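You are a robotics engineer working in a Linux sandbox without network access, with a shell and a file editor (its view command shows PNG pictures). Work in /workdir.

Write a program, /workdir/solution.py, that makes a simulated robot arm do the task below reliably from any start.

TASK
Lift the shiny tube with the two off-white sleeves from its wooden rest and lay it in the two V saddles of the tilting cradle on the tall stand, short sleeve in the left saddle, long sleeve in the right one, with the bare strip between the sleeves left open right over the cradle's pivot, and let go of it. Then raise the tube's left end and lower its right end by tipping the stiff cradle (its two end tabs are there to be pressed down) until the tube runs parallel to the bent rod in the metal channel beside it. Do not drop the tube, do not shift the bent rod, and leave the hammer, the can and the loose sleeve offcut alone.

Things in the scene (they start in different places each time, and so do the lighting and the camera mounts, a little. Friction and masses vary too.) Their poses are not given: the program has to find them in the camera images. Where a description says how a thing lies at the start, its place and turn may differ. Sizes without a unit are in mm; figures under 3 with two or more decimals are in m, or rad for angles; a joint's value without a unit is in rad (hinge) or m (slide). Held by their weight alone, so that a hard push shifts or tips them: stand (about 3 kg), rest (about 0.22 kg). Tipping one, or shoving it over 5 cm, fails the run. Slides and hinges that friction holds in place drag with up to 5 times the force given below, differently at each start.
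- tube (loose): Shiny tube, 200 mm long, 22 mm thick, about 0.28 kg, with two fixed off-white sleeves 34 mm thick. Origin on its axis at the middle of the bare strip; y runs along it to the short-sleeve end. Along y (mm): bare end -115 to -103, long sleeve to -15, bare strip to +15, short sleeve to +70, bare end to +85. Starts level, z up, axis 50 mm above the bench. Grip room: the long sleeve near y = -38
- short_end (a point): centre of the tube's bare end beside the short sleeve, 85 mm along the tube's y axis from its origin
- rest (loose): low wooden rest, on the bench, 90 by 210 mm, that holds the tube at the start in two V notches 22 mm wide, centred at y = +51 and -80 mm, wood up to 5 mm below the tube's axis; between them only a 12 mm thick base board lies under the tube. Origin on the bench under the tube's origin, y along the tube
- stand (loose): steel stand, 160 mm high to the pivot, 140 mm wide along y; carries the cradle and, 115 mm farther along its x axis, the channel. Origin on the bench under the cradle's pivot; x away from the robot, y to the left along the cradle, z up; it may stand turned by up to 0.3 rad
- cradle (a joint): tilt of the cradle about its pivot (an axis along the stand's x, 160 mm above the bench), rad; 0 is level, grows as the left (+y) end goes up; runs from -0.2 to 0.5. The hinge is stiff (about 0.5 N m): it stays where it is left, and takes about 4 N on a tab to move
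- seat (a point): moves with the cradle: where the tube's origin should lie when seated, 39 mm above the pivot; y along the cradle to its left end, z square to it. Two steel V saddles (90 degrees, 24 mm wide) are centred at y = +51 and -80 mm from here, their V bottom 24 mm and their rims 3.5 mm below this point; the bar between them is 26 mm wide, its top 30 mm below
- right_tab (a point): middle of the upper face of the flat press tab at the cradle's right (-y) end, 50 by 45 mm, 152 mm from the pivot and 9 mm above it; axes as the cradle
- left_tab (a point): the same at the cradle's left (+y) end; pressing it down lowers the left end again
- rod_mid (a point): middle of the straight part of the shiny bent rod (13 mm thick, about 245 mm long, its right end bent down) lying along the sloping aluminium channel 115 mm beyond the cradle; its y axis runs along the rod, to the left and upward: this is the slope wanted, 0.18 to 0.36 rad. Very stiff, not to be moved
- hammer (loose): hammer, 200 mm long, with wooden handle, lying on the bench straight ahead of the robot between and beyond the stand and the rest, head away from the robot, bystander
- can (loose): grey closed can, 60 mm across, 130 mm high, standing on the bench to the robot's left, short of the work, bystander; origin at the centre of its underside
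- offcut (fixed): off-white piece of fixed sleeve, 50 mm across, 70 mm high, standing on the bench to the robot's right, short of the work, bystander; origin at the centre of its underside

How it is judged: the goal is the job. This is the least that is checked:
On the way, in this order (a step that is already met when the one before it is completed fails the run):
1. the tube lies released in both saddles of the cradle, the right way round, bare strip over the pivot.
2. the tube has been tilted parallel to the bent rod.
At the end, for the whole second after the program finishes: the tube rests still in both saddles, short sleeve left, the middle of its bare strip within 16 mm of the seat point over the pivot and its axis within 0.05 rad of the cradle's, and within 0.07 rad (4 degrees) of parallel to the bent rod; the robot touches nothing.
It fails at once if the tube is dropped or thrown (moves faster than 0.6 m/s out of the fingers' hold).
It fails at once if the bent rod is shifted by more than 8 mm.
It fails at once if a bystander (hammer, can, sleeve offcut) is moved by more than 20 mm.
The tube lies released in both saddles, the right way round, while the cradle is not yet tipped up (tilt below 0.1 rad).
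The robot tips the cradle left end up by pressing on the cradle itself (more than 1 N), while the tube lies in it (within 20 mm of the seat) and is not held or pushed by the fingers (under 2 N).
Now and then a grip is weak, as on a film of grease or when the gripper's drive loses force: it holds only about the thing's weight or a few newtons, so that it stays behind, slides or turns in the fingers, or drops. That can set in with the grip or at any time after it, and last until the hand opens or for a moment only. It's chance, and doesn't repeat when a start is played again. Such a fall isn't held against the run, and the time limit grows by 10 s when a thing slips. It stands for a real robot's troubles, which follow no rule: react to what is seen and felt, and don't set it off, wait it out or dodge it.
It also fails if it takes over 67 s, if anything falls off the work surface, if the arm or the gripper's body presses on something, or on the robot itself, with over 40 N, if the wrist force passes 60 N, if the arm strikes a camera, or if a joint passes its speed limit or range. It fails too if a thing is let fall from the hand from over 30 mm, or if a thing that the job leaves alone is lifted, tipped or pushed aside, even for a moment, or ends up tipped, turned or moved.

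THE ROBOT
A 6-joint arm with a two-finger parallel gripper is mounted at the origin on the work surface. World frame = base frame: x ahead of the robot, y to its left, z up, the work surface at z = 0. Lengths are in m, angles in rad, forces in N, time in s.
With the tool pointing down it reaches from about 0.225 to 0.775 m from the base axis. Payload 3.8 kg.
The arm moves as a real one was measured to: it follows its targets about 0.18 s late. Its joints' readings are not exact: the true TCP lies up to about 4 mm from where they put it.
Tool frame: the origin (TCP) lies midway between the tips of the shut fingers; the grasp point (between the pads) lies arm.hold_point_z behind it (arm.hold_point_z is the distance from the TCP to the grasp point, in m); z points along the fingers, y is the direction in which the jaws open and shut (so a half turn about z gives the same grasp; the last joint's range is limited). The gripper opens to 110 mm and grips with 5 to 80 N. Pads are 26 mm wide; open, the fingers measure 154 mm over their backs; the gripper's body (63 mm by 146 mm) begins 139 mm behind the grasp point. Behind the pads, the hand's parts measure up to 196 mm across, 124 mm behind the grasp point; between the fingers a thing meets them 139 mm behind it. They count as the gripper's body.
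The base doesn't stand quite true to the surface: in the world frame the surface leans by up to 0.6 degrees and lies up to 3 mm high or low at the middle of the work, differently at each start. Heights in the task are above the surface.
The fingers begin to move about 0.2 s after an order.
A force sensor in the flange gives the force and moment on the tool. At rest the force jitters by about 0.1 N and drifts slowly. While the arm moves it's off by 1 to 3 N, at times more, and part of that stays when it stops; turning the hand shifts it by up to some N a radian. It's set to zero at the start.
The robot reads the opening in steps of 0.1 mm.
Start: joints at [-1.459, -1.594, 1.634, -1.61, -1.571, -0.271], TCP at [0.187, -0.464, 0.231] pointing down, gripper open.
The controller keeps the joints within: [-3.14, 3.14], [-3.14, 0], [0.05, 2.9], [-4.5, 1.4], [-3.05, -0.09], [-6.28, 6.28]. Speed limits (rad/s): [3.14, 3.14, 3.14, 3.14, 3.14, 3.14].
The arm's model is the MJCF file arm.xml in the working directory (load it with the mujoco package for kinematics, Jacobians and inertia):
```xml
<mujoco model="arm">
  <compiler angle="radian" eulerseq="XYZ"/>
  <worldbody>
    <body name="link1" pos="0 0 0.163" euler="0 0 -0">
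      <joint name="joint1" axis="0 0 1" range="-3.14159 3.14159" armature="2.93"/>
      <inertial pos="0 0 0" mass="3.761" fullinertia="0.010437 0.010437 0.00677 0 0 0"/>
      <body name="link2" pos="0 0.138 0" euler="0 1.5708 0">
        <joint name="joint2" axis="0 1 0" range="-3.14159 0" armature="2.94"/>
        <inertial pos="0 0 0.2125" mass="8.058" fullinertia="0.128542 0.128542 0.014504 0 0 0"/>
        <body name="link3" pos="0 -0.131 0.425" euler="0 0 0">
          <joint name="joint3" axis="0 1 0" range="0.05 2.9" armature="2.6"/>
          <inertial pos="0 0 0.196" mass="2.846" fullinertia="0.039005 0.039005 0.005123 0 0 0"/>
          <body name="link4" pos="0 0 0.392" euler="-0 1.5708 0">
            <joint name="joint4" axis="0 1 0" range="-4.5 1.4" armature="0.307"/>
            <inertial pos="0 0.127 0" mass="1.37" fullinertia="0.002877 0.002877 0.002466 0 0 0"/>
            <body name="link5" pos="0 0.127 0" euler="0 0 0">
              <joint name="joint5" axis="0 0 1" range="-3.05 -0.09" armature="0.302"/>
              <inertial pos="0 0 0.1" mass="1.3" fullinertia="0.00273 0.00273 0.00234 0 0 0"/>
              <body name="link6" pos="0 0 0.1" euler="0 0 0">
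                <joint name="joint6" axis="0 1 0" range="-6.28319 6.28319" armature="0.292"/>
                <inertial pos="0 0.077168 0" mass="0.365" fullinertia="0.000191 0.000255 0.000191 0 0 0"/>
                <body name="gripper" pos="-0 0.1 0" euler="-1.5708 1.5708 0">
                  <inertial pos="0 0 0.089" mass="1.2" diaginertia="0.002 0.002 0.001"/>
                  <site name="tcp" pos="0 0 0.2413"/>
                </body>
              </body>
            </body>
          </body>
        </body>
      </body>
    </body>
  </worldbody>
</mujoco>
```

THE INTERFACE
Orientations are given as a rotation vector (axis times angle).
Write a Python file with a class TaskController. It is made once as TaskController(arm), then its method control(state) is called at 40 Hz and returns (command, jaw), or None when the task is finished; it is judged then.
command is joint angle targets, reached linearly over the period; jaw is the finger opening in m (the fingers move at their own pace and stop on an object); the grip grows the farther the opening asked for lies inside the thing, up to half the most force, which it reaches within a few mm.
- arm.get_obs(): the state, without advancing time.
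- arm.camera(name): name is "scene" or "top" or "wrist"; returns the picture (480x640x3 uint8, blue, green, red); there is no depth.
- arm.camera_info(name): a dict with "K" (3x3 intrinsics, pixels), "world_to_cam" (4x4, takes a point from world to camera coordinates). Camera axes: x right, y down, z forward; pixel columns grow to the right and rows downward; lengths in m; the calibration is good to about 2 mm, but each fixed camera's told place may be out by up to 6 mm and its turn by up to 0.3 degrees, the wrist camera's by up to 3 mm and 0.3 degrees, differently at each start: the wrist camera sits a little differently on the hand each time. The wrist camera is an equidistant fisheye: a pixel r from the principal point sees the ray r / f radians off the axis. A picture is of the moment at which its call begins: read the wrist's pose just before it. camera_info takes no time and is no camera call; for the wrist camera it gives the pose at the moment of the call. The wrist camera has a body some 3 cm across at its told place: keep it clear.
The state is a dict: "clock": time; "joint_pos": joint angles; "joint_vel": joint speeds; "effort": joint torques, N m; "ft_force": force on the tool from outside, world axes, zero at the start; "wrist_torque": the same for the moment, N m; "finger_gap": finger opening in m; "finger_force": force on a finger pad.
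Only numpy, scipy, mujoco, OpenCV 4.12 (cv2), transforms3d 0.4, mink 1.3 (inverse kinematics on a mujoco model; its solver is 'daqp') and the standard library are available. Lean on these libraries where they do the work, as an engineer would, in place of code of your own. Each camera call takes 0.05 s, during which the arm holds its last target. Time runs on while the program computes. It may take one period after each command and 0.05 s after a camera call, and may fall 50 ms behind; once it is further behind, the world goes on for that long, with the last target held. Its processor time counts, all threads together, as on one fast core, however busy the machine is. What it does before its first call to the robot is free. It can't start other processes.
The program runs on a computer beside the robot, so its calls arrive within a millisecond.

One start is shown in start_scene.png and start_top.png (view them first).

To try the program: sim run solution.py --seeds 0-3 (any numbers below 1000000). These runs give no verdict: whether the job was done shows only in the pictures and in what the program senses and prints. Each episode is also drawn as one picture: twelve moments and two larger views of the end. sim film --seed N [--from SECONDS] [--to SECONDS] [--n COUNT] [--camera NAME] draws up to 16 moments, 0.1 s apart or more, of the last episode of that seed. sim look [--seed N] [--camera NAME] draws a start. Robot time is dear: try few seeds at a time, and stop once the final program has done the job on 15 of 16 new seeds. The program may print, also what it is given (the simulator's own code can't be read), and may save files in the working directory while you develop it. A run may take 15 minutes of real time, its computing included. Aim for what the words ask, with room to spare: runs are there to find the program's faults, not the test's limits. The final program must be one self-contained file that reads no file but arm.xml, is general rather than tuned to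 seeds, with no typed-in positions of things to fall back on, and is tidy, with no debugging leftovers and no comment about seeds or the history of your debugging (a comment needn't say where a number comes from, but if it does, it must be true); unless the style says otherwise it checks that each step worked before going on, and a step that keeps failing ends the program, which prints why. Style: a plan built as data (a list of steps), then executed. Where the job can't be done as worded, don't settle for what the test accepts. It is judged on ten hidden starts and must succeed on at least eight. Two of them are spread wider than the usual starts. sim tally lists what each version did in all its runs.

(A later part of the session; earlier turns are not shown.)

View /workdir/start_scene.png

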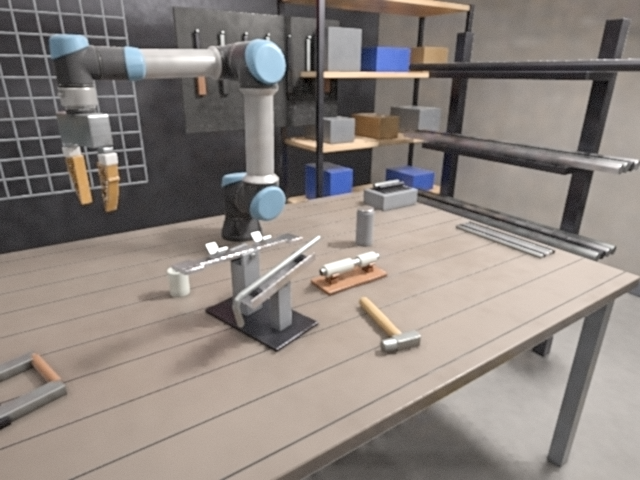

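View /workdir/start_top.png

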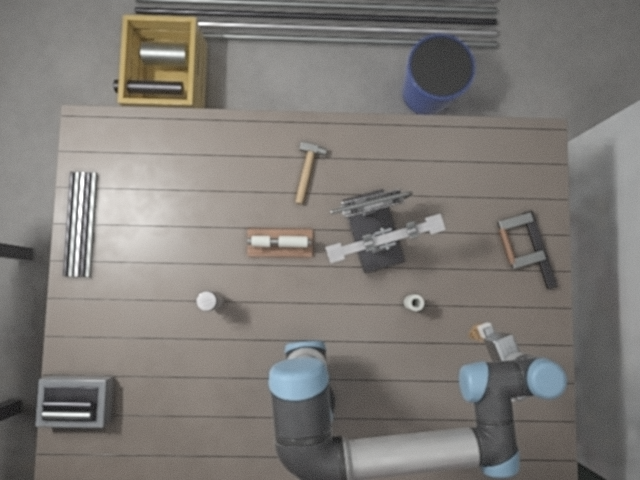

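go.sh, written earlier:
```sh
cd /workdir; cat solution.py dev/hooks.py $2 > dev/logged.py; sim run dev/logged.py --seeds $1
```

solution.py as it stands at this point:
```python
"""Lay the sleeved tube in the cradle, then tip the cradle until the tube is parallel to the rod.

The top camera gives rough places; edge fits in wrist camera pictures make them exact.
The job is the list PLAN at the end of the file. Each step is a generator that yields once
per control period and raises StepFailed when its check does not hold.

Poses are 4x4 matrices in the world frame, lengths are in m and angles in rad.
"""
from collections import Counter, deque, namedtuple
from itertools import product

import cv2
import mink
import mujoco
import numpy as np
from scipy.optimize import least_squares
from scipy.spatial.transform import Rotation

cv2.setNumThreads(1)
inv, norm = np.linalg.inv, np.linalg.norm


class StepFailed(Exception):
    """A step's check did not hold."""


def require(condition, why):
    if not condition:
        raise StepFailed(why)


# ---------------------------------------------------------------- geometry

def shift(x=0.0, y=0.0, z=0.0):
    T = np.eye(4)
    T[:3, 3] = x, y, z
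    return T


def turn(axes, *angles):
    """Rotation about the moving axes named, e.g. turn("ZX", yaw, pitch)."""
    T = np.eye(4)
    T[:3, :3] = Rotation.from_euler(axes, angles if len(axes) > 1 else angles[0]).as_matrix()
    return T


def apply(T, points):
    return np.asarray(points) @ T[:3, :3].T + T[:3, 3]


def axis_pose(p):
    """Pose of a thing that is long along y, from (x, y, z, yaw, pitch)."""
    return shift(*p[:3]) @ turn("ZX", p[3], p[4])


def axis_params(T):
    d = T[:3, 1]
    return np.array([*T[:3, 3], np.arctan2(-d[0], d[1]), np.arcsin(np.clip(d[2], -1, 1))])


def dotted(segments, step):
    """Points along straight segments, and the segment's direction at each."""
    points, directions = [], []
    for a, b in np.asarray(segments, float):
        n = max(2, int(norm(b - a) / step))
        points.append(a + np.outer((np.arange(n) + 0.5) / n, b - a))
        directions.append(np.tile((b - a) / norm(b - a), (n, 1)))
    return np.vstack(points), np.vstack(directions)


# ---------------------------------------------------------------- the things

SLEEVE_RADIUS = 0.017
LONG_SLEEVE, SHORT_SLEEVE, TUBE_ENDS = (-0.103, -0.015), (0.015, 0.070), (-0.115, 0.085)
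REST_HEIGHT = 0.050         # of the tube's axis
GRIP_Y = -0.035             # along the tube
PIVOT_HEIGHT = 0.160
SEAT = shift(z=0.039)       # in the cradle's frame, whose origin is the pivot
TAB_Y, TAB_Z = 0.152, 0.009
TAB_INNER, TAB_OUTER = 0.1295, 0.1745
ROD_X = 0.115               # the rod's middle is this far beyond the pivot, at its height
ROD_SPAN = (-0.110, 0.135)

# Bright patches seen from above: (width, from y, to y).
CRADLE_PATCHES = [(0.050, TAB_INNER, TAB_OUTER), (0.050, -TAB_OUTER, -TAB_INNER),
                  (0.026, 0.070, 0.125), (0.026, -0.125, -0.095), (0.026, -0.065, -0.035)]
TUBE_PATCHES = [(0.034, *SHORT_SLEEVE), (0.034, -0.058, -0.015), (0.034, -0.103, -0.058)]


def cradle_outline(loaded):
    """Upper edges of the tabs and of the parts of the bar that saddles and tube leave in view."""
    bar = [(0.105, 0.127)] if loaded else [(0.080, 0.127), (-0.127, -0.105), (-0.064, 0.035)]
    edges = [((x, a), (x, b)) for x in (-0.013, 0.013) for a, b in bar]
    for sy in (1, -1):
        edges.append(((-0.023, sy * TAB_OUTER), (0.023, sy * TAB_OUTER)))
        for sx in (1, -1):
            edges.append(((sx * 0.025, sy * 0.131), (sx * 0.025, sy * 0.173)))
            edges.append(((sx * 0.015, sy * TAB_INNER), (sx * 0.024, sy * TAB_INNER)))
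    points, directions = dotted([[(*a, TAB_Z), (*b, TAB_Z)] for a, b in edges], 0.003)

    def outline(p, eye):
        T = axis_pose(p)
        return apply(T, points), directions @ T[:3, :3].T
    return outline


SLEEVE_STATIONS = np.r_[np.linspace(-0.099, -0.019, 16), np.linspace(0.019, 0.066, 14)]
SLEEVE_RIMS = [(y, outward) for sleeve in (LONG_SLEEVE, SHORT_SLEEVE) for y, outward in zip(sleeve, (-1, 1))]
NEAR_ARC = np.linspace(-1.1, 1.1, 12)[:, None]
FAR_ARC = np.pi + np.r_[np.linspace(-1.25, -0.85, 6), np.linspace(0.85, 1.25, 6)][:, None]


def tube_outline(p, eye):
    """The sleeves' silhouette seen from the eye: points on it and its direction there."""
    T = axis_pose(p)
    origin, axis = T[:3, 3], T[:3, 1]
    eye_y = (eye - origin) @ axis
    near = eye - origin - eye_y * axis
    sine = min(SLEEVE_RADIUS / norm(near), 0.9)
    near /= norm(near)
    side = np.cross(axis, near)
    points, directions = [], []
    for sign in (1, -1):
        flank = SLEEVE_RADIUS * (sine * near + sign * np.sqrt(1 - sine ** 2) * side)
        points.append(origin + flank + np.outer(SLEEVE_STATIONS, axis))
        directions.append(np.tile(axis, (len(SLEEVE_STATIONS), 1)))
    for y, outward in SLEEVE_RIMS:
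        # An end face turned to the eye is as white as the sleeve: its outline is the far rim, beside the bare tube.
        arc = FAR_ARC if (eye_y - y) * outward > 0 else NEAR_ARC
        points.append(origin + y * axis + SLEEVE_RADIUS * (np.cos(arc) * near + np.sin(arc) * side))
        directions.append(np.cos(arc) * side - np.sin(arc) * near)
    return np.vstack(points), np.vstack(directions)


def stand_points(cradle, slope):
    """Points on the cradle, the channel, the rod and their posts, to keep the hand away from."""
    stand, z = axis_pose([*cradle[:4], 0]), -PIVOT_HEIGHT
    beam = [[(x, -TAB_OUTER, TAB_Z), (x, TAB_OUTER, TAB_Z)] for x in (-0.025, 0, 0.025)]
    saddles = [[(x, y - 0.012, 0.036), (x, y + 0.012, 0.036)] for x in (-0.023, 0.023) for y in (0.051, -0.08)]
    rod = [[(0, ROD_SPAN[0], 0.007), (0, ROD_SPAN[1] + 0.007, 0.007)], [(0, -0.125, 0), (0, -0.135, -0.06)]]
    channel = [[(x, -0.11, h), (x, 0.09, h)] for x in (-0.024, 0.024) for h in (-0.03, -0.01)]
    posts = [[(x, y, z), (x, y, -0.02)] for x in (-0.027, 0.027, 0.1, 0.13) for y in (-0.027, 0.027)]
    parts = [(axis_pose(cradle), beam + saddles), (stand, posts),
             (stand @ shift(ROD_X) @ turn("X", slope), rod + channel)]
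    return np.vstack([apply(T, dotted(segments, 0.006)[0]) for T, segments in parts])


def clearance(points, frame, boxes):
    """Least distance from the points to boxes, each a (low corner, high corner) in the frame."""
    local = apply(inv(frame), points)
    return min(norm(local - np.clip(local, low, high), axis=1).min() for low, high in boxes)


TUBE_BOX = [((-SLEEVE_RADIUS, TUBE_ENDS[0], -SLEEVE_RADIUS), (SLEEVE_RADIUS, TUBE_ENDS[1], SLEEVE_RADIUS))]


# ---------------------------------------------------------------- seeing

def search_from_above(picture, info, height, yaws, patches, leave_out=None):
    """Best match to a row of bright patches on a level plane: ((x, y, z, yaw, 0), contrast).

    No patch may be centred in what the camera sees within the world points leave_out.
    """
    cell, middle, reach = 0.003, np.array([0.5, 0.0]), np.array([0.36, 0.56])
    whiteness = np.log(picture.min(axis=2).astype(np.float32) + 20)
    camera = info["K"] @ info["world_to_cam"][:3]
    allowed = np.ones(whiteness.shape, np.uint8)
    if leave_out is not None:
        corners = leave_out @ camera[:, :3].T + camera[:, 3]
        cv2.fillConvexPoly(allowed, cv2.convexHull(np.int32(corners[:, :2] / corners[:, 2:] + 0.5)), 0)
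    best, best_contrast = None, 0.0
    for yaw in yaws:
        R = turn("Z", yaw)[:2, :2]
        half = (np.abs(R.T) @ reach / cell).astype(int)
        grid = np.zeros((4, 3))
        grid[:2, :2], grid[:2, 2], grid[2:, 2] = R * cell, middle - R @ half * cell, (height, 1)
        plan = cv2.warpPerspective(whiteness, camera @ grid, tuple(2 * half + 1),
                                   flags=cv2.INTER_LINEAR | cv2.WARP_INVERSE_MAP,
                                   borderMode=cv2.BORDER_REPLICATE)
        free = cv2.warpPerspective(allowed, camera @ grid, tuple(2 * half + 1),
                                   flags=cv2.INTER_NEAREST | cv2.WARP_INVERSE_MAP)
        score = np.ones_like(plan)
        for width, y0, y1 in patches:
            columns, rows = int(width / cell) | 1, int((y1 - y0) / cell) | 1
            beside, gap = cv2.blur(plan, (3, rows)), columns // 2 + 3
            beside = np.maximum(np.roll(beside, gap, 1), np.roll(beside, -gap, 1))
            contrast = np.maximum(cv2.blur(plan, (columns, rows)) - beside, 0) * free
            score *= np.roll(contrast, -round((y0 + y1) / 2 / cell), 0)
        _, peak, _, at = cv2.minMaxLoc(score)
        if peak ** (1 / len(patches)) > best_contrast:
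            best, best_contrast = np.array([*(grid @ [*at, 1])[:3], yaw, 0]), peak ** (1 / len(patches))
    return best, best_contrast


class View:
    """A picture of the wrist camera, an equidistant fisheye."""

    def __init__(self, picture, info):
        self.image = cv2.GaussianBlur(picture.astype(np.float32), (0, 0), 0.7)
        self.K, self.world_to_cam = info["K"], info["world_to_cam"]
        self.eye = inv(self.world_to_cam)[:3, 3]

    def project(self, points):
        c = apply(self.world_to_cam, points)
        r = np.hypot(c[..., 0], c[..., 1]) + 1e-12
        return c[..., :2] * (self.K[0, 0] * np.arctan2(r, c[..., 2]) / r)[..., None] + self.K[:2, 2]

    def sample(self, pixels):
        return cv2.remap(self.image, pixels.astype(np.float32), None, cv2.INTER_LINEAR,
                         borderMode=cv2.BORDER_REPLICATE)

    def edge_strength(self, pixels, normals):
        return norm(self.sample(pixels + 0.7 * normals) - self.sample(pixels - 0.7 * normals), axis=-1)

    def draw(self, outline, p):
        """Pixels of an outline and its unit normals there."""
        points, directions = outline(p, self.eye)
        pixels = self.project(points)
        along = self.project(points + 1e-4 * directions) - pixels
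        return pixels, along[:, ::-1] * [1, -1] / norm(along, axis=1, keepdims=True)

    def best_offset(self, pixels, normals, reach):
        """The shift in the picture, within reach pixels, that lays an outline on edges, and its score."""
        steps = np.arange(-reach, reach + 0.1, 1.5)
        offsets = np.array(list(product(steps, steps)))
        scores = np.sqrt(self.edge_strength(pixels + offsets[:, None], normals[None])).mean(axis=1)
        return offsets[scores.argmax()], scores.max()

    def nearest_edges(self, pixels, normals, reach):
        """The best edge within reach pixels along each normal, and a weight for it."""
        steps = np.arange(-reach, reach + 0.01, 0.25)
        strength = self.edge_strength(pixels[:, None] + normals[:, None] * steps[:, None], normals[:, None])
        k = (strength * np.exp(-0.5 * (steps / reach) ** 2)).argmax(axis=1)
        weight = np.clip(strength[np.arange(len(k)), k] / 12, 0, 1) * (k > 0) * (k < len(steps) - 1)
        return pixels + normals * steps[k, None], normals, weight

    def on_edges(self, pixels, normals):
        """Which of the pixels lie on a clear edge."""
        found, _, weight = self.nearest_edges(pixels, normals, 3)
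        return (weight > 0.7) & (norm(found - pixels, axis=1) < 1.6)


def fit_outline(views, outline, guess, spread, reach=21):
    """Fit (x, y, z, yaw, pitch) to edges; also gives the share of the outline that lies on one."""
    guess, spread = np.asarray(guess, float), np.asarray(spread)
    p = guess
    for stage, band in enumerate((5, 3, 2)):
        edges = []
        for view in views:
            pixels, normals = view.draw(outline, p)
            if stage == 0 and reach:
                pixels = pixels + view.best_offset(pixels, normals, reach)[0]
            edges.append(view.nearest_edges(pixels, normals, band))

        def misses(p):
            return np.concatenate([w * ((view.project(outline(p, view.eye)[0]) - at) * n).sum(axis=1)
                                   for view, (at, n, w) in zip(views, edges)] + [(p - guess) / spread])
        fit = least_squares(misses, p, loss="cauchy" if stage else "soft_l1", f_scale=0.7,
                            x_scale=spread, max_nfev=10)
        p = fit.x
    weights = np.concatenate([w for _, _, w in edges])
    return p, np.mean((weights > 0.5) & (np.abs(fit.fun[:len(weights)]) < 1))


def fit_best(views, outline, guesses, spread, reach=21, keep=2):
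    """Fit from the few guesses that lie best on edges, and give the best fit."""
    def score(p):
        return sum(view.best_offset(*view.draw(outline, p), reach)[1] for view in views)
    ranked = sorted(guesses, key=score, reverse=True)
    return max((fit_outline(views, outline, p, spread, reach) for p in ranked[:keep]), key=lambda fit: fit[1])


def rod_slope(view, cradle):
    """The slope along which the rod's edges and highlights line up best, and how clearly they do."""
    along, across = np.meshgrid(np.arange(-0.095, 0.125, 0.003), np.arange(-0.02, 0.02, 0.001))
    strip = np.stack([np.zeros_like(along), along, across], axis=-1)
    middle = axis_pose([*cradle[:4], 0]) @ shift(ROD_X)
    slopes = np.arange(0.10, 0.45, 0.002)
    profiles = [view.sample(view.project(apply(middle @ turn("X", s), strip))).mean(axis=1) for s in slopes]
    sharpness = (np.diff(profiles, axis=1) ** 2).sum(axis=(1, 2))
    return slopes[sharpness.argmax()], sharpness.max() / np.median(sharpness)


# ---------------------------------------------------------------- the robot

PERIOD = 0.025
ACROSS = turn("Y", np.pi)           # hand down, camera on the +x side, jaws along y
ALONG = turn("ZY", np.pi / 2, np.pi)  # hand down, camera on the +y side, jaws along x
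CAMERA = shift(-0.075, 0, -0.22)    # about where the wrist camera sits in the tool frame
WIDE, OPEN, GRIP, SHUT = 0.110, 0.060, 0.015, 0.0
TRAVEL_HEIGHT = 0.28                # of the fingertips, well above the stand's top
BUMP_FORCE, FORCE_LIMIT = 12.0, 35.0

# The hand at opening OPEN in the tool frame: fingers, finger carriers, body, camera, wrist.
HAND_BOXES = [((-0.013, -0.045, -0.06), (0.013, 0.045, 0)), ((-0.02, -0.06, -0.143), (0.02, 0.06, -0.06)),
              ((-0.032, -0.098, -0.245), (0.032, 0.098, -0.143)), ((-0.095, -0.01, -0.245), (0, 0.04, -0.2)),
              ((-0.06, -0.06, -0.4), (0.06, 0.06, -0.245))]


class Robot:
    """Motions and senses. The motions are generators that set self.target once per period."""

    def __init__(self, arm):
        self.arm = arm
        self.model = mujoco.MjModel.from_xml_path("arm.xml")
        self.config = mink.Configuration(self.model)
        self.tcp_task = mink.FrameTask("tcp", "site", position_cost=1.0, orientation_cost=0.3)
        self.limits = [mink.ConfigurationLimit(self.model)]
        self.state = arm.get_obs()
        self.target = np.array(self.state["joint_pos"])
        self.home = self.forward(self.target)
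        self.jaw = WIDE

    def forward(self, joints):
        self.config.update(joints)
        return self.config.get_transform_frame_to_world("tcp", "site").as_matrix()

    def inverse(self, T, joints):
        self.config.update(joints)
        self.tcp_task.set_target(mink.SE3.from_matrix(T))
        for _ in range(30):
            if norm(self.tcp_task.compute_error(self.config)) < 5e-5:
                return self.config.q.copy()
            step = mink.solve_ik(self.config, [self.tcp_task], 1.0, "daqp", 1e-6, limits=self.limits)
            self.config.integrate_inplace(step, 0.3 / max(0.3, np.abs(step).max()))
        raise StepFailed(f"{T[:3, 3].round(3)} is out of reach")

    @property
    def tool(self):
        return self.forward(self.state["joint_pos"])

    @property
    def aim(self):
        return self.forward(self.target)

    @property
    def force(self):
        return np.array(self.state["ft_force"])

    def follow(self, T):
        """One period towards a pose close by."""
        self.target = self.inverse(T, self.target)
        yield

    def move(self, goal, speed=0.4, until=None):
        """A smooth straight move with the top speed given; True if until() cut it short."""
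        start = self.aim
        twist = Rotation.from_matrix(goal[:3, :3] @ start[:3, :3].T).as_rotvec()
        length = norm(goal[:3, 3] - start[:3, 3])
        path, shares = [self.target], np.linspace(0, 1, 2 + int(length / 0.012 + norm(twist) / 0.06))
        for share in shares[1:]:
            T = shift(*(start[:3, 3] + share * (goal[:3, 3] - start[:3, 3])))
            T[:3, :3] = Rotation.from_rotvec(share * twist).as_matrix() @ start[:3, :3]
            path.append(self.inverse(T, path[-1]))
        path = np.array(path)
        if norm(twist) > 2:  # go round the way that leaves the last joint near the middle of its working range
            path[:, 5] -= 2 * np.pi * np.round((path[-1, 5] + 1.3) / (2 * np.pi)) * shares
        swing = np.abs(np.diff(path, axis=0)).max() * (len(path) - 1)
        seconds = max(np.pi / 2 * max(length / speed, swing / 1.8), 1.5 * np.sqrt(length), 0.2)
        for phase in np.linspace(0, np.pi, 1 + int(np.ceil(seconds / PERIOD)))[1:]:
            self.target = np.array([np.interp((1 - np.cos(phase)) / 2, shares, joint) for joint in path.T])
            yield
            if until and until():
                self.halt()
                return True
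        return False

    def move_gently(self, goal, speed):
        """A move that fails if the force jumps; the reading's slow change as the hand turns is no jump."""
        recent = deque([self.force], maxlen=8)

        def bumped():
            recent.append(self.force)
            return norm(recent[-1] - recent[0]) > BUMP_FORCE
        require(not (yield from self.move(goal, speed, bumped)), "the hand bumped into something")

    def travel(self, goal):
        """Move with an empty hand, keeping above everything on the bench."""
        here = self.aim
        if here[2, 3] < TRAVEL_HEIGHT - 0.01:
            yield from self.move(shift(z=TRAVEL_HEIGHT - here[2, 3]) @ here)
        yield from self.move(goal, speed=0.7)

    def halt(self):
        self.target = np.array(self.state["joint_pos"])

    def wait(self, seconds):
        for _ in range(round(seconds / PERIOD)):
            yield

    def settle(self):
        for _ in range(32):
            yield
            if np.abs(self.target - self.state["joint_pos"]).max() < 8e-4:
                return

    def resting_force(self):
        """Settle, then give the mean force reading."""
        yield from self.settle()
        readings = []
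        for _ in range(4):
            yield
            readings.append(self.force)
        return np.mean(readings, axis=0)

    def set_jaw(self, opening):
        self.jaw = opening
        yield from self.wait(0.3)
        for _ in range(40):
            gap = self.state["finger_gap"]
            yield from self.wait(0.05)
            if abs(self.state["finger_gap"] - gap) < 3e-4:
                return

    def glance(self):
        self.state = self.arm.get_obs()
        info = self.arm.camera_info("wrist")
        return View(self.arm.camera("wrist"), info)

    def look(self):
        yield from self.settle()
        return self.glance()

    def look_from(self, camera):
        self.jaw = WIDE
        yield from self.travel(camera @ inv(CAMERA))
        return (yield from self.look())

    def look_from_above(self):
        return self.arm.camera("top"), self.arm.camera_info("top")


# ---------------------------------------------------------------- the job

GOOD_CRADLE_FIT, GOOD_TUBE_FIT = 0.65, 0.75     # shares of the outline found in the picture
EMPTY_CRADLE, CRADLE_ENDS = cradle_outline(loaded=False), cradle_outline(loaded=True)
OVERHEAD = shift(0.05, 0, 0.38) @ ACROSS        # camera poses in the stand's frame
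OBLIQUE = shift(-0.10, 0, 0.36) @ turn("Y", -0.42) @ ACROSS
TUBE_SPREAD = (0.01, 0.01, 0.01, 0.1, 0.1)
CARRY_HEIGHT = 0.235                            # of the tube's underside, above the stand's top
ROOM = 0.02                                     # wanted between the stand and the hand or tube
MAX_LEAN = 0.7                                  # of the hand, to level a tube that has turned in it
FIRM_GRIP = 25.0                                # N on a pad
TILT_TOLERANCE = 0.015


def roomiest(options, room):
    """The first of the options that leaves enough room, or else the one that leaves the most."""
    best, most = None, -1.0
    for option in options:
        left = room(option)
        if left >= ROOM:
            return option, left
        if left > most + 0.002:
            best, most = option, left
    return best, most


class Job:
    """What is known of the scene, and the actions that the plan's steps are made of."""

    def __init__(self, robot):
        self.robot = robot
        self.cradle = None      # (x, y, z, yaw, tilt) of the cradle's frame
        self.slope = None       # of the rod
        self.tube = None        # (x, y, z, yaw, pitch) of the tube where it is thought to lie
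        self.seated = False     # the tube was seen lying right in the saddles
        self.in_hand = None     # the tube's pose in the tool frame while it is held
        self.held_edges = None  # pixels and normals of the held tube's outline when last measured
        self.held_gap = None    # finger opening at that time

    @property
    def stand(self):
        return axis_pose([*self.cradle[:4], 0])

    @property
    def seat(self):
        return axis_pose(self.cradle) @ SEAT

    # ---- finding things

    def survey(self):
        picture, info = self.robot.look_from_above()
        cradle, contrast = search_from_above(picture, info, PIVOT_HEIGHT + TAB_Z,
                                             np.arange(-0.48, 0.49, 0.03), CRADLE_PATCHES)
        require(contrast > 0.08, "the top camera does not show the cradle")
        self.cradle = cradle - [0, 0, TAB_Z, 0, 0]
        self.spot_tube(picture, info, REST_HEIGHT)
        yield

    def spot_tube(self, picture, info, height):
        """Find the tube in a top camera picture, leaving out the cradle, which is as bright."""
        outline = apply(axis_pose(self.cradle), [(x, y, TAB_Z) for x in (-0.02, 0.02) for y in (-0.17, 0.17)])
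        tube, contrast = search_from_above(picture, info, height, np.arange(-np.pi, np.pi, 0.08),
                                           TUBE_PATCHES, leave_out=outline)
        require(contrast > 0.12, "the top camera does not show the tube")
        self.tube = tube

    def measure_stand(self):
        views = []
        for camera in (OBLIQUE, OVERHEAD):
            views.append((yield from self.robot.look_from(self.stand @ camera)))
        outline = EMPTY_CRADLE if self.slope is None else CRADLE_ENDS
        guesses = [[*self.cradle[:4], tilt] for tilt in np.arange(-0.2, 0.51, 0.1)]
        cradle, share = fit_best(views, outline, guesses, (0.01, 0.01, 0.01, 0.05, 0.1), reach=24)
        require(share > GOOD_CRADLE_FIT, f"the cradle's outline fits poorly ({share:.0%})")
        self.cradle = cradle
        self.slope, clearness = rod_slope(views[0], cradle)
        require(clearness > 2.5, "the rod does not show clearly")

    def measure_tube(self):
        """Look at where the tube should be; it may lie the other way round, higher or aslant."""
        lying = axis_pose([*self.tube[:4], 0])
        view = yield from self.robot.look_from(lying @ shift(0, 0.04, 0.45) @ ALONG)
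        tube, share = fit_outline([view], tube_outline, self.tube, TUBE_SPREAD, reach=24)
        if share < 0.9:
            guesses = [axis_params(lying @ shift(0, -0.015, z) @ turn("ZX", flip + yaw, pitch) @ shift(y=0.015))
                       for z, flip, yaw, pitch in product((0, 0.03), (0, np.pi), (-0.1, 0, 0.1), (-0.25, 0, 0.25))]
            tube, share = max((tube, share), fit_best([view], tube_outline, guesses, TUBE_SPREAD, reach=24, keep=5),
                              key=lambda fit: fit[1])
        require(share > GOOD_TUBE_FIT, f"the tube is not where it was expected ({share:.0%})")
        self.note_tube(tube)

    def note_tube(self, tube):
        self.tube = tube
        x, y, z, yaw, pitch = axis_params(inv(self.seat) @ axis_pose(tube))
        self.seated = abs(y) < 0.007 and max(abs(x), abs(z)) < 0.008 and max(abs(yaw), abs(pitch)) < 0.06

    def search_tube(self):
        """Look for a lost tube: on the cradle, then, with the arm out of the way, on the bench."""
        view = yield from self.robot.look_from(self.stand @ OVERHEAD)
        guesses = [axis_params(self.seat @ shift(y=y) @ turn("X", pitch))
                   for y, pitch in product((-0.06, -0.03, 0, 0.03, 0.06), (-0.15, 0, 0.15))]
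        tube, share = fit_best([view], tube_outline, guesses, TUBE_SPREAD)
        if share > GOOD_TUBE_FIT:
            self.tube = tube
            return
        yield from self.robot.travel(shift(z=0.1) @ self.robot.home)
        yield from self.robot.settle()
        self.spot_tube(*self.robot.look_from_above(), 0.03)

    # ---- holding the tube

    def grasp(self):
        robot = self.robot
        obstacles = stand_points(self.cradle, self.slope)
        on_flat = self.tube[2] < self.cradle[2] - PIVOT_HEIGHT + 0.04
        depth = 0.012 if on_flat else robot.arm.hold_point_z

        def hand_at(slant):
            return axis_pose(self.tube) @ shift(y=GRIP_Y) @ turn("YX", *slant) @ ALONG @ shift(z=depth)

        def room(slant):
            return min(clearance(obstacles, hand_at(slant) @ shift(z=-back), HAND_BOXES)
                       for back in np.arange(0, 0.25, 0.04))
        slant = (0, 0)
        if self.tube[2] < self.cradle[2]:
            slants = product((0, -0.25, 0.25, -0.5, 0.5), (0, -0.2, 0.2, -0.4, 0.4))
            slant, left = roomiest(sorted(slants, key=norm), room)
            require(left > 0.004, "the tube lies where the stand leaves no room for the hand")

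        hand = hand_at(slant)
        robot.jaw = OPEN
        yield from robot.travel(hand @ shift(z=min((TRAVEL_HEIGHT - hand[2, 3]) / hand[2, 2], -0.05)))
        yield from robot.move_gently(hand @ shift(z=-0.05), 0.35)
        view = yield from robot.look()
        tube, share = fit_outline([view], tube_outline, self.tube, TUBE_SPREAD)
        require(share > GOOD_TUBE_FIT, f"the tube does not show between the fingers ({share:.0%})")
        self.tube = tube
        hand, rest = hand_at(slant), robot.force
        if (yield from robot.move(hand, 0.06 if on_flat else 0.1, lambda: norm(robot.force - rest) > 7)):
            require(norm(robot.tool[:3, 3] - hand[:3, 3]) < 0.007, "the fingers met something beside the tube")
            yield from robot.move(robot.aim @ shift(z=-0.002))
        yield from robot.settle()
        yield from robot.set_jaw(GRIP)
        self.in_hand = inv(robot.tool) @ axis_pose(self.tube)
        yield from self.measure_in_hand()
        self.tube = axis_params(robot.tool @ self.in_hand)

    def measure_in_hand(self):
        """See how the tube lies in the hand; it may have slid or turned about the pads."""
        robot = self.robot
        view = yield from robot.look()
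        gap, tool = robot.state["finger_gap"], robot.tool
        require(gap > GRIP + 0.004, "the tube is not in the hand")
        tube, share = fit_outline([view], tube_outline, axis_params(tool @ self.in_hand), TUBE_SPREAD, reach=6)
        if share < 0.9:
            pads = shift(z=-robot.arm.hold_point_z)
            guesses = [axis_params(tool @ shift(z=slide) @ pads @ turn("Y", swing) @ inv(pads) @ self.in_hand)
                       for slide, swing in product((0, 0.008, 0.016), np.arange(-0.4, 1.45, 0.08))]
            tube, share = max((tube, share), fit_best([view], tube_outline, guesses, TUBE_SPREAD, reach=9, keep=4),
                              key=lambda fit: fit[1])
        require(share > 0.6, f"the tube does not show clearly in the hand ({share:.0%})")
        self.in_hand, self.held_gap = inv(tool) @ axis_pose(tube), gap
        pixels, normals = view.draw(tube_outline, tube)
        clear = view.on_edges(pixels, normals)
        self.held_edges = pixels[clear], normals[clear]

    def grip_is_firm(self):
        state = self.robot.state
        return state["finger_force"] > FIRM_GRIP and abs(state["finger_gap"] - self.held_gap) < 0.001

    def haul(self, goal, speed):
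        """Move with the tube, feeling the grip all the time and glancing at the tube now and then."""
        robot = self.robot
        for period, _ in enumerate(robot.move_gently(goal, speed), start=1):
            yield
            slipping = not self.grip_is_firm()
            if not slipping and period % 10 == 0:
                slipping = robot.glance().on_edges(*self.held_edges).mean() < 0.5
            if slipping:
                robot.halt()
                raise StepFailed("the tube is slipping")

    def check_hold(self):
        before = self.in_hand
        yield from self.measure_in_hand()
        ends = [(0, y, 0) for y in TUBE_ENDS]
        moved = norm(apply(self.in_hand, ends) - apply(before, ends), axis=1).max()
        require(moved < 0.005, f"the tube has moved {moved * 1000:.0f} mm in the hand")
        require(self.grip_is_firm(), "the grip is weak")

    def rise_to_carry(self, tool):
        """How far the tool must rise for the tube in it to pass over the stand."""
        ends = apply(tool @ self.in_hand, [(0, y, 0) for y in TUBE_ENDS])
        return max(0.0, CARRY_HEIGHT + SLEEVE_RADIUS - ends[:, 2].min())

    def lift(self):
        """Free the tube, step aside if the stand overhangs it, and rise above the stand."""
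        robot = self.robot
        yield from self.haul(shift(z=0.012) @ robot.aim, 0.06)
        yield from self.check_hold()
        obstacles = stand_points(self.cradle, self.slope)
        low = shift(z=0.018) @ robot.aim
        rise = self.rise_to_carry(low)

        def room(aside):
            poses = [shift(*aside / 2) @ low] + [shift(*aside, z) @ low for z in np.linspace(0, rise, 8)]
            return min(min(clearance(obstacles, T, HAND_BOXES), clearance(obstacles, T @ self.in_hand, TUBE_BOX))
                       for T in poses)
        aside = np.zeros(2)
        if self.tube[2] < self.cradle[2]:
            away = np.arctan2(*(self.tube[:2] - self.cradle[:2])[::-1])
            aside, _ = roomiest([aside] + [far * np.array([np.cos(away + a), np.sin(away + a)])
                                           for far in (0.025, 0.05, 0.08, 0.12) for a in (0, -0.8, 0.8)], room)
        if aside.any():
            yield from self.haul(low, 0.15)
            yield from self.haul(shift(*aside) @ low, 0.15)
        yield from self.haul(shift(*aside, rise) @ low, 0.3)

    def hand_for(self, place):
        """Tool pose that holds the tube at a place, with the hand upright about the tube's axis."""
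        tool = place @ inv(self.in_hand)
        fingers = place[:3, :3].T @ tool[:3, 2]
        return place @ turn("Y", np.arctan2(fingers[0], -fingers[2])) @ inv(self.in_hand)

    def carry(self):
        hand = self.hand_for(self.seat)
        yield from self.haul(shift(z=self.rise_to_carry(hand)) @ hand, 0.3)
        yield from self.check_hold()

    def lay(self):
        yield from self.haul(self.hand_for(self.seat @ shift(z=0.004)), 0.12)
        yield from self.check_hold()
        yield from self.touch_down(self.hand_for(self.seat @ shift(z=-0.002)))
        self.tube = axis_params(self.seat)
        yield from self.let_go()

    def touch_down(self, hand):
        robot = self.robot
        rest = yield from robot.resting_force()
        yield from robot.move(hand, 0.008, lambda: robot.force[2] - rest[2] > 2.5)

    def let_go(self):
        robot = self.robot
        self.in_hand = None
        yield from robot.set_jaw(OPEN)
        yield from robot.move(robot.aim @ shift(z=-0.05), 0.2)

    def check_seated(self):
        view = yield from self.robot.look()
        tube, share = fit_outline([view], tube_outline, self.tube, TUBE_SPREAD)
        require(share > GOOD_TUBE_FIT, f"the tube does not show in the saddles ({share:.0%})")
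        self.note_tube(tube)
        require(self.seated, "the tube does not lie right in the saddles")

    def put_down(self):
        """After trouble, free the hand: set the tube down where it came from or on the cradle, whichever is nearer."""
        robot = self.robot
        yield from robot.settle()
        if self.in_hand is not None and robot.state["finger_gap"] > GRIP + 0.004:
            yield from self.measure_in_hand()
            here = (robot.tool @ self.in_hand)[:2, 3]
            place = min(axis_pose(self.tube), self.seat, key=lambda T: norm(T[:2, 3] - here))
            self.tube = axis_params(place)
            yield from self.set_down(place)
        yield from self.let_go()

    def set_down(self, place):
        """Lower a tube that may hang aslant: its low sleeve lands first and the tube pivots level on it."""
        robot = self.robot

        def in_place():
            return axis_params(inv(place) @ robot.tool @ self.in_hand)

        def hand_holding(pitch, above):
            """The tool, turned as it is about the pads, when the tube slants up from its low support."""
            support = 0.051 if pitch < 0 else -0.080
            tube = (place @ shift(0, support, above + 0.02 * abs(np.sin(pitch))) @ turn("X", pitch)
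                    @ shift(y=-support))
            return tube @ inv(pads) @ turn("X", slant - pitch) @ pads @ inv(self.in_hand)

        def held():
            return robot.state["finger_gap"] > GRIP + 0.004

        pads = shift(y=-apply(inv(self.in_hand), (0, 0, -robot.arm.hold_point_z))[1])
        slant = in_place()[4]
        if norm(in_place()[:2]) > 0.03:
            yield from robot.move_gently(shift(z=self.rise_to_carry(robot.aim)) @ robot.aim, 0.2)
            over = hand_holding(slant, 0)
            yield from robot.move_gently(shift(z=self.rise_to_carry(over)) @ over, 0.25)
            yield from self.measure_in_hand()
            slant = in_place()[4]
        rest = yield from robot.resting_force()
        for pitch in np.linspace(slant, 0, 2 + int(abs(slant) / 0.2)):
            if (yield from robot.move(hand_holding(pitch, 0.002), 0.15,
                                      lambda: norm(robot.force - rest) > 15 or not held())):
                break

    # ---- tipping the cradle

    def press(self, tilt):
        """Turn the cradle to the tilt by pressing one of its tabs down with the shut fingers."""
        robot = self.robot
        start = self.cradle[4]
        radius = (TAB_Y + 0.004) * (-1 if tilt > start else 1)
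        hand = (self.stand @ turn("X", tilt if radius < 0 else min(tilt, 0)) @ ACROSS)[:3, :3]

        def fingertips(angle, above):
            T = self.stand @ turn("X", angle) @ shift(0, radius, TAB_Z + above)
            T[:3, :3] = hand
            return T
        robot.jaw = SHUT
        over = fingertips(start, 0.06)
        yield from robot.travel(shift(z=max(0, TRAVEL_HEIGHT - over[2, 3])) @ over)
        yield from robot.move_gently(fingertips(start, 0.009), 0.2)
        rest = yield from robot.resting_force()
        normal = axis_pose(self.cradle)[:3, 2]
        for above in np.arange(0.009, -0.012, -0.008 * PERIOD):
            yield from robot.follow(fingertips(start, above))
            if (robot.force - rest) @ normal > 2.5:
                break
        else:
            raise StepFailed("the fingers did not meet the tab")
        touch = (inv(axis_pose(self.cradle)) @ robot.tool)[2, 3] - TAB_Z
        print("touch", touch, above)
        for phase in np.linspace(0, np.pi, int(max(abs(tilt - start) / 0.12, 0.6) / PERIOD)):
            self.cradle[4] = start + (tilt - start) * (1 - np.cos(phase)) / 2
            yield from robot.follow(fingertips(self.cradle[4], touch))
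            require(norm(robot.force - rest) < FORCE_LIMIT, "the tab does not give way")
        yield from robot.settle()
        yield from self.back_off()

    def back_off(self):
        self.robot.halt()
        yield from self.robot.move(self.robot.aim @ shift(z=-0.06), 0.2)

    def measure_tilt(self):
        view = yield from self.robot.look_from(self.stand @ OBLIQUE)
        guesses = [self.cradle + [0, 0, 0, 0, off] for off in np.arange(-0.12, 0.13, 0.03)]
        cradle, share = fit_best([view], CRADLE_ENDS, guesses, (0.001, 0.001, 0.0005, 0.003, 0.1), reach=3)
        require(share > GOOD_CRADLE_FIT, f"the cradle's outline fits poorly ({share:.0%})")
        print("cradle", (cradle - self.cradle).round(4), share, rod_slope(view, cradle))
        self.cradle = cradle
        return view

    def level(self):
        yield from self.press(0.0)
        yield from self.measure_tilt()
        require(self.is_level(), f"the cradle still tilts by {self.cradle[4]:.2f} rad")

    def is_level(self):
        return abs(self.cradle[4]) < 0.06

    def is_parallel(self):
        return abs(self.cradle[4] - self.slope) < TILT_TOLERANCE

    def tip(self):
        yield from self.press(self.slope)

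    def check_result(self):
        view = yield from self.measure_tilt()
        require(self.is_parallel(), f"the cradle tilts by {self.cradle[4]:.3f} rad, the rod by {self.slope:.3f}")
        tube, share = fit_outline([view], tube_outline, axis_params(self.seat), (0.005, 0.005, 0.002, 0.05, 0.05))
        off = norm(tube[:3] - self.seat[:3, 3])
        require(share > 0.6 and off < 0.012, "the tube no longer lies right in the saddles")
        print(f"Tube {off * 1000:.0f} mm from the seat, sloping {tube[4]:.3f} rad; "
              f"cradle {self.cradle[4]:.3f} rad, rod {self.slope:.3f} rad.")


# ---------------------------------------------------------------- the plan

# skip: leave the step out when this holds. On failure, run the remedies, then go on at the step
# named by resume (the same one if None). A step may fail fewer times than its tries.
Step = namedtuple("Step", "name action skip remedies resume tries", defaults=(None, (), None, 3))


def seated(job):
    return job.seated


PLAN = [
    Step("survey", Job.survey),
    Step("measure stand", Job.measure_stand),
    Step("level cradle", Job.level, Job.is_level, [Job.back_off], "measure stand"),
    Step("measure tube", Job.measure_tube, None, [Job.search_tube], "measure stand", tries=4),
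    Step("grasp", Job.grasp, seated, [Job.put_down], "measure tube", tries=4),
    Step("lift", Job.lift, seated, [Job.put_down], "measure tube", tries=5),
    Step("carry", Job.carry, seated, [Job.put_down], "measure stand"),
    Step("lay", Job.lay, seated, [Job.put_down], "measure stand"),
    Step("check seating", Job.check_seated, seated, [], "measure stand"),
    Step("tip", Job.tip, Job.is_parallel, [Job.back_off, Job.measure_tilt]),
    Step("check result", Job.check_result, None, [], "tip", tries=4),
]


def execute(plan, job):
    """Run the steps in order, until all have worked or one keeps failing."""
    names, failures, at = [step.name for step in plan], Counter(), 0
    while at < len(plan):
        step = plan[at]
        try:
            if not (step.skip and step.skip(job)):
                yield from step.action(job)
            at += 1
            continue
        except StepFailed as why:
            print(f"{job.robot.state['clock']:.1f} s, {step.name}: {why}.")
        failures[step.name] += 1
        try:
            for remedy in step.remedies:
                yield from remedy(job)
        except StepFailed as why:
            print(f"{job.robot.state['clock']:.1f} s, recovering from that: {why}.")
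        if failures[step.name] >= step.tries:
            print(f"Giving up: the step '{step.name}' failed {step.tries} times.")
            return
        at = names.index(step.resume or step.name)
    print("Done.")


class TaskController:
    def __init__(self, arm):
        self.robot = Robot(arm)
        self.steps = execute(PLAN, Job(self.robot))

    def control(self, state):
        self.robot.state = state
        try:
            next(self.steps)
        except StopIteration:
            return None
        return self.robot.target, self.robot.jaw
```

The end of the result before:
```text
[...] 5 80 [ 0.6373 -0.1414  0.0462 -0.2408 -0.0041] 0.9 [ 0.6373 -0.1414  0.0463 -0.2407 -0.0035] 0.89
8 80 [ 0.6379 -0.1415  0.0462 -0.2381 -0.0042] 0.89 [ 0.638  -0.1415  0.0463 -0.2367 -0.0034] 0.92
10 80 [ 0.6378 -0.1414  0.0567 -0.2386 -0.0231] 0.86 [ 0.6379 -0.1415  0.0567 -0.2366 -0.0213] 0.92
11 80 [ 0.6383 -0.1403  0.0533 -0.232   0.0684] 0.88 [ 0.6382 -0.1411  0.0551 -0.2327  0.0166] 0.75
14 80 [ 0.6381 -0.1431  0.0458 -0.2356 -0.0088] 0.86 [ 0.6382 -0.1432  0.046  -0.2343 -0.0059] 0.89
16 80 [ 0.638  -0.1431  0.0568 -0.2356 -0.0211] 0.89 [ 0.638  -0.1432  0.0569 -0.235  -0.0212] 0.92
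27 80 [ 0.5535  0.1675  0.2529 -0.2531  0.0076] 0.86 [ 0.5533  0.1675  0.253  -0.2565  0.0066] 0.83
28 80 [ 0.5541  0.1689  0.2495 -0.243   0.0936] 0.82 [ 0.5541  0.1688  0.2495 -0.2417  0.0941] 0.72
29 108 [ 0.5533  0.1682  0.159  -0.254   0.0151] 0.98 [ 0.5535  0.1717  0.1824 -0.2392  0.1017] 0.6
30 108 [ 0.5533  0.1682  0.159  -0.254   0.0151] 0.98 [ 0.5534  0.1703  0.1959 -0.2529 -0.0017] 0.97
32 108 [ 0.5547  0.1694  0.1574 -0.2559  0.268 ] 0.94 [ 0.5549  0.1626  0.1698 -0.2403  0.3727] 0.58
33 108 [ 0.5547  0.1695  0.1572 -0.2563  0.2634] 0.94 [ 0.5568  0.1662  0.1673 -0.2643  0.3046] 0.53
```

```bash
cd /workdir; python - <<'E'
s=open('solution.py').read()
def rep(a,b):
    global s
    assert s.count(a)==1,(s.count(a),a)
    s=s.replace(a,b)
rep('''def rod_slope(''','''def fit_tube(view, guess, other_guesses, reach):
    """Fit the tube from the guess; the other guesses are tried only if that fit is doubtful."""
    tube, share = fit_outline([view], tube_outline, guess, TUBE_SPREAD, reach)
    if share < 0.85:
        other, other_share = fit_best([view], tube_outline, other_guesses, TUBE_SPREAD, reach, keep=4)
        if other_share > share + 0.05:
            return other, other_share
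    return tube, share


def rod_slope(''')
rep("TUBE_SPREAD = (0.01, 0.01, 0.01, 0.1, 0.1)\n","")
rep('''def search_from_above(''','''TUBE_SPREAD = (0.01, 0.01, 0.01, 0.1, 0.1)      # how far a fit may be expected to lie from its guess


def search_from_above(''')
i=s.index("        tube, share = fit_outline([view], tube_outline, self.tube, TUBE_SPREAD, reach=24)"); j=s.index('        require(share > GOOD_TUBE_FIT, f"the tube is not where')
s=s[:i]+'''        others = (axis_params(lying @ shift(0, -0.015, z) @ turn("ZX", flip + yaw, pitch) @ shift(y=0.015))
                  for z, flip, yaw, pitch in product((0, 0.03), (0, np.pi), (-0.1, 0, 0.1), (-0.25, 0, 0.25)))
        tube, share = fit_tube(view, self.tube, others, reach=24)
'''+s[j:]
i=s.index("        tube, share = fit_outline([view], tube_outline, axis_params(tool @ self.in_hand)"); j=s.index('        require(share > 0.6, f"the tube does not show clearly in the hand')
s=s[:i]+'''        pads = shift(z=-robot.arm.hold_point_z)
        slipped = (axis_params(tool @ shift(z=slide) @ pads @ turn("Y", swing) @ inv(pads) @ self.in_hand)
                   for slide, swing in product((0, 0.008, 0.016), np.arange(-0.4, 1.45, 0.08)))
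        tube, share = fit_tube(view, axis_params(tool @ self.in_hand), slipped, reach=6)
'''+s[j:]
rep('''        yield from robot.travel(hand @ shift(z=min((TRAVEL_HEIGHT - hand[2, 3]) / hand[2, 2], -0.05)))
''','''        if norm(apply(inv(hand), robot.aim[:3, 3])[:2]) > 0.015:
            yield from robot.travel(hand @ shift(z=min((TRAVEL_HEIGHT - hand[2, 3]) / hand[2, 2], -0.05)))
''')
rep('''        hand = (self.stand @ turn("X", tilt if radius < 0 else min(tilt, 0)) @ ACROSS)[:3, :3]
''','')
rep('''            T = self.stand @ turn("X", angle) @ shift(0, radius, TAB_Z + above)
            T[:3, :3] = hand
            return T
''','''            return self.stand @ turn("X", angle) @ shift(0, radius, TAB_Z + above) @ ACROSS
''')
rep('''Step("lift", Job.lift, seated, [Job.put_down], "measure tube", tries=5)''','''Step("lift", Job.lift, seated, [Job.put_down], "grasp", tries=5)''')
rep("hand_holding(pitch, 0.002)","hand_holding(pitch, 0.001)")
rep("fingertips(start, 0.009), 0.2","fingertips(start, 0.007), 0.25"); rep("np.arange(0.009, -0.012","np.arange(0.007, -0.012")
open('solution.py','w').write(s)
E
bash dev/go.sh 3-8
```

```text
seed 3: ran (26.77 s, 0.82 s of it while the program computed)
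  peaks (forces smoothed over 0.04 s; joint_speed as a share of its limit): {'wrist_N': 6.52, 'joint_speed': 0.54}
  printed:
      0.5 measure stand [ 0.454 -0.187  0.156  0.043 -0.009] 0.31
      3.3 measure tube [ 0.552  0.138  0.049 -0.297  0.003] 0.31
      15.3 check seating [ 0.0001 -0.0001  0.     -0.001   0.0012] 0.31
    touch -0.0003932132621337816 -0.0017999999999999848
    cradle [ 0.      0.0006 -0.0003  0.0013 -0.0127] 0.9444444444444444 (np.float64(0.31200000000000017), np.float32(8.151867))
    Tube 1 mm from the seat, sloping 0.310 rad; cradle 0.297 rad, rod 0.310 rad.
    Done.
    LOG 18668970
seed 4: ran (35.73 s, 0.65 s of it while the program computed)
  peaks (forces smoothed over 0.04 s; joint_speed as a share of its limit): {'wrist_N': 5.3, 'joint_speed': 0.56}
  printed:
      0.4 measure stand [ 0.521  0.309  0.16  -0.255  0.028] 0.364
      5.2 measure tube [ 0.582 -0.099  0.049 -0.204 -0.01 ] 0.364
      19.0 check seating [-0.0003 -0.     -0.0011 -0.0003 -0.0069] 0.364
    touch 0.003234089932433718 0.001800000000000009
    cradle [ 0.001   0.0014 -0.0026 -0.0136 -0.0226] 0.9166666666666666 (np.float64(0.3460000000000002), np.float32(12.313423))
    28.1 s, check result: the cradle tilts by 0.341 rad, the rod by 0.364.
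    touch 0.0029911717875462165 0.0016000000000000094
    cradle [ 0.     -0.0001 -0.0002 -0.0002 -0.0003] 0.9259259259259259 (np.float64(0.3440000000000002), np.float32(13.352115))
    Tube 2 mm from the seat, sloping 0.385 rad; cradle 0.364 rad, rod 0.364 rad.
    Done.
    LOG 18682690
seed 5: ran (41.4 s, 0.82 s of it while the program computed)
  peaks (forces smoothed over 0.04 s; joint_speed as a share of its limit): {'wrist_N': 5.81, 'joint_speed': 0.54}
  printed:
      0.5 measure stand [ 0.438 -0.25   0.156 -0.137  0.062] 0.352
    touch 0.001431945305882568 1.214306433183765e-17
    cradle [ 0.0001 -0.      0.0004 -0.001   0.0016] 1.0 (np.float64(0.3500000000000002), np.float32(9.198499))
      9.1 measure tube [ 0.447  0.223  0.049 -0.608  0.007] 0.352
      22.4 check seating [-0.0013  0.     -0.0008  0.0005  0.0045] 0.352
    touch 0.0006304155758245587 -0.0007999999999999865
    cradle [-0.0001  0.0012 -0.0014 -0.0083 -0.0194] 0.9166666666666666 (np.float64(0.3380000000000002), np.float32(7.4094415))
    32.5 s, check result: the cradle tilts by 0.333 rad, the rod by 0.352.
    touch -0.00038451224681178807 -0.0017999999999999848
    cradle [-0.      0.0001 -0.0001 -0.0007 -0.0028] 0.8796296296296297 (np.float64(0.3380000000000002), np.float32(7.064088))
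    Tube 5 mm from the seat, sloping 0.365 rad; cradle 0.349 rad, rod 0.352 rad.
    Done.
    LOG 18687758
seed 6: ran (29.25 s, 0.92 s of it while the program computed)
  peaks (forces smoothed over 0.04 s; joint_speed as a share of its limit): {'wrist_N': 6.86, 'joint_speed': 0.55}
  printed:
      0.6 measure stand [ 0.532  0.204  0.163 -0.08   0.053] 0.34
      4.9 measure tube [ 0.536 -0.211  0.052  0.009 -0.016] 0.34
      18.6 check seating [ 0.0026 -0.     -0.0002 -0.0014 -0.0082] 0.34
    touch -0.0007579676077137856 -0.002199999999999984
    cradle [-0.0001  0.0002 -0.0002 -0.0062 -0.003 ] 0.9537037037037037 (np.float64(0.3280000000000002), np.float32(4.3896008))
    Tube 1 mm from the seat, sloping 0.341 rad; cradle 0.337 rad, rod 0.340 rad.
    Done.
    LOG 18674320
seed 7: ran (26.92 s, 0.97 s of it while the program computed)
  peaks (forces smoothed over 0.04 s; joint_speed as a share of its limit): {'wrist_N': 6.65, 'joint_speed': 0.54}
  printed:
      0.6 measure stand [ 0.427 -0.167  0.159 -0.169 -0.024] 0.28
      3.4 measure tube [0.497 0.109 0.051 0.025 0.   ] 0.28
      16.2 check seating [ 0.0001  0.     -0.0001  0.0003 -0.0008] 0.28
    touch 2.020072230208593e-05 -0.0013999999999999855
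    cradle [ 0.0001  0.0006 -0.0003 -0.0025 -0.0122] 0.9259259259259259 (np.float64(0.27600000000000013), np.float32(12.595316))
    Tube 0 mm from the seat, sloping 0.277 rad; cradle 0.268 rad, rod 0.280 rad.
    Done.
    LOG 18715030
seed 8: ran (35.62 s, 1.07 s of it while the program computed)
  peaks (forces smoothed over 0.04 s; joint_speed as a share of its limit): {'wrist_N': 4.12, 'joint_speed': 0.54}
  printed:
      0.6 measure stand [ 0.493  0.223  0.159  0.164 -0.066] 0.33
    touch 0.0006529179675898809 -0.0007999999999999865
    cradle [-0.0004  0.0003  0.0002 -0.0002 -0.0026] 1.0 (np.float64(0.3300000000000002), np.float32(17.843624))
      10.8 measure tube [ 0.49  -0.25   0.049 -0.639 -0.016] 0.33
      24.8 check seating [ 0.0011 -0.     -0.0019 -0.0017 -0.0172] 0.33
    touch 0.00040852838350012056 -0.0009999999999999861
    cradle [ 0.0004  0.0015 -0.0016 -0.0055 -0.0146] 0.9444444444444444 (np.float64(0.3240000000000002), np.float32(16.607687))
    Tube 1 mm from the seat, sloping 0.321 rad; cradle 0.315 rad, rod 0.330 rad.
    Done.
    LOG 18752827
seed 3 drawn, picture: /workdir/pics/film_14_3.png
seed 4 drawn, picture: /workdir/pics/film_14_4.png
seed 5 drawn, picture: /workdir/pics/film_14_5.png
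seed 6 drawn, picture: /workdir/pics/film_14_6.png
seed 7 drawn, picture: /workdir/pics/film_14_7.png
seed 8 drawn, picture: /workdir/pics/film_14_8.png
6 run
```

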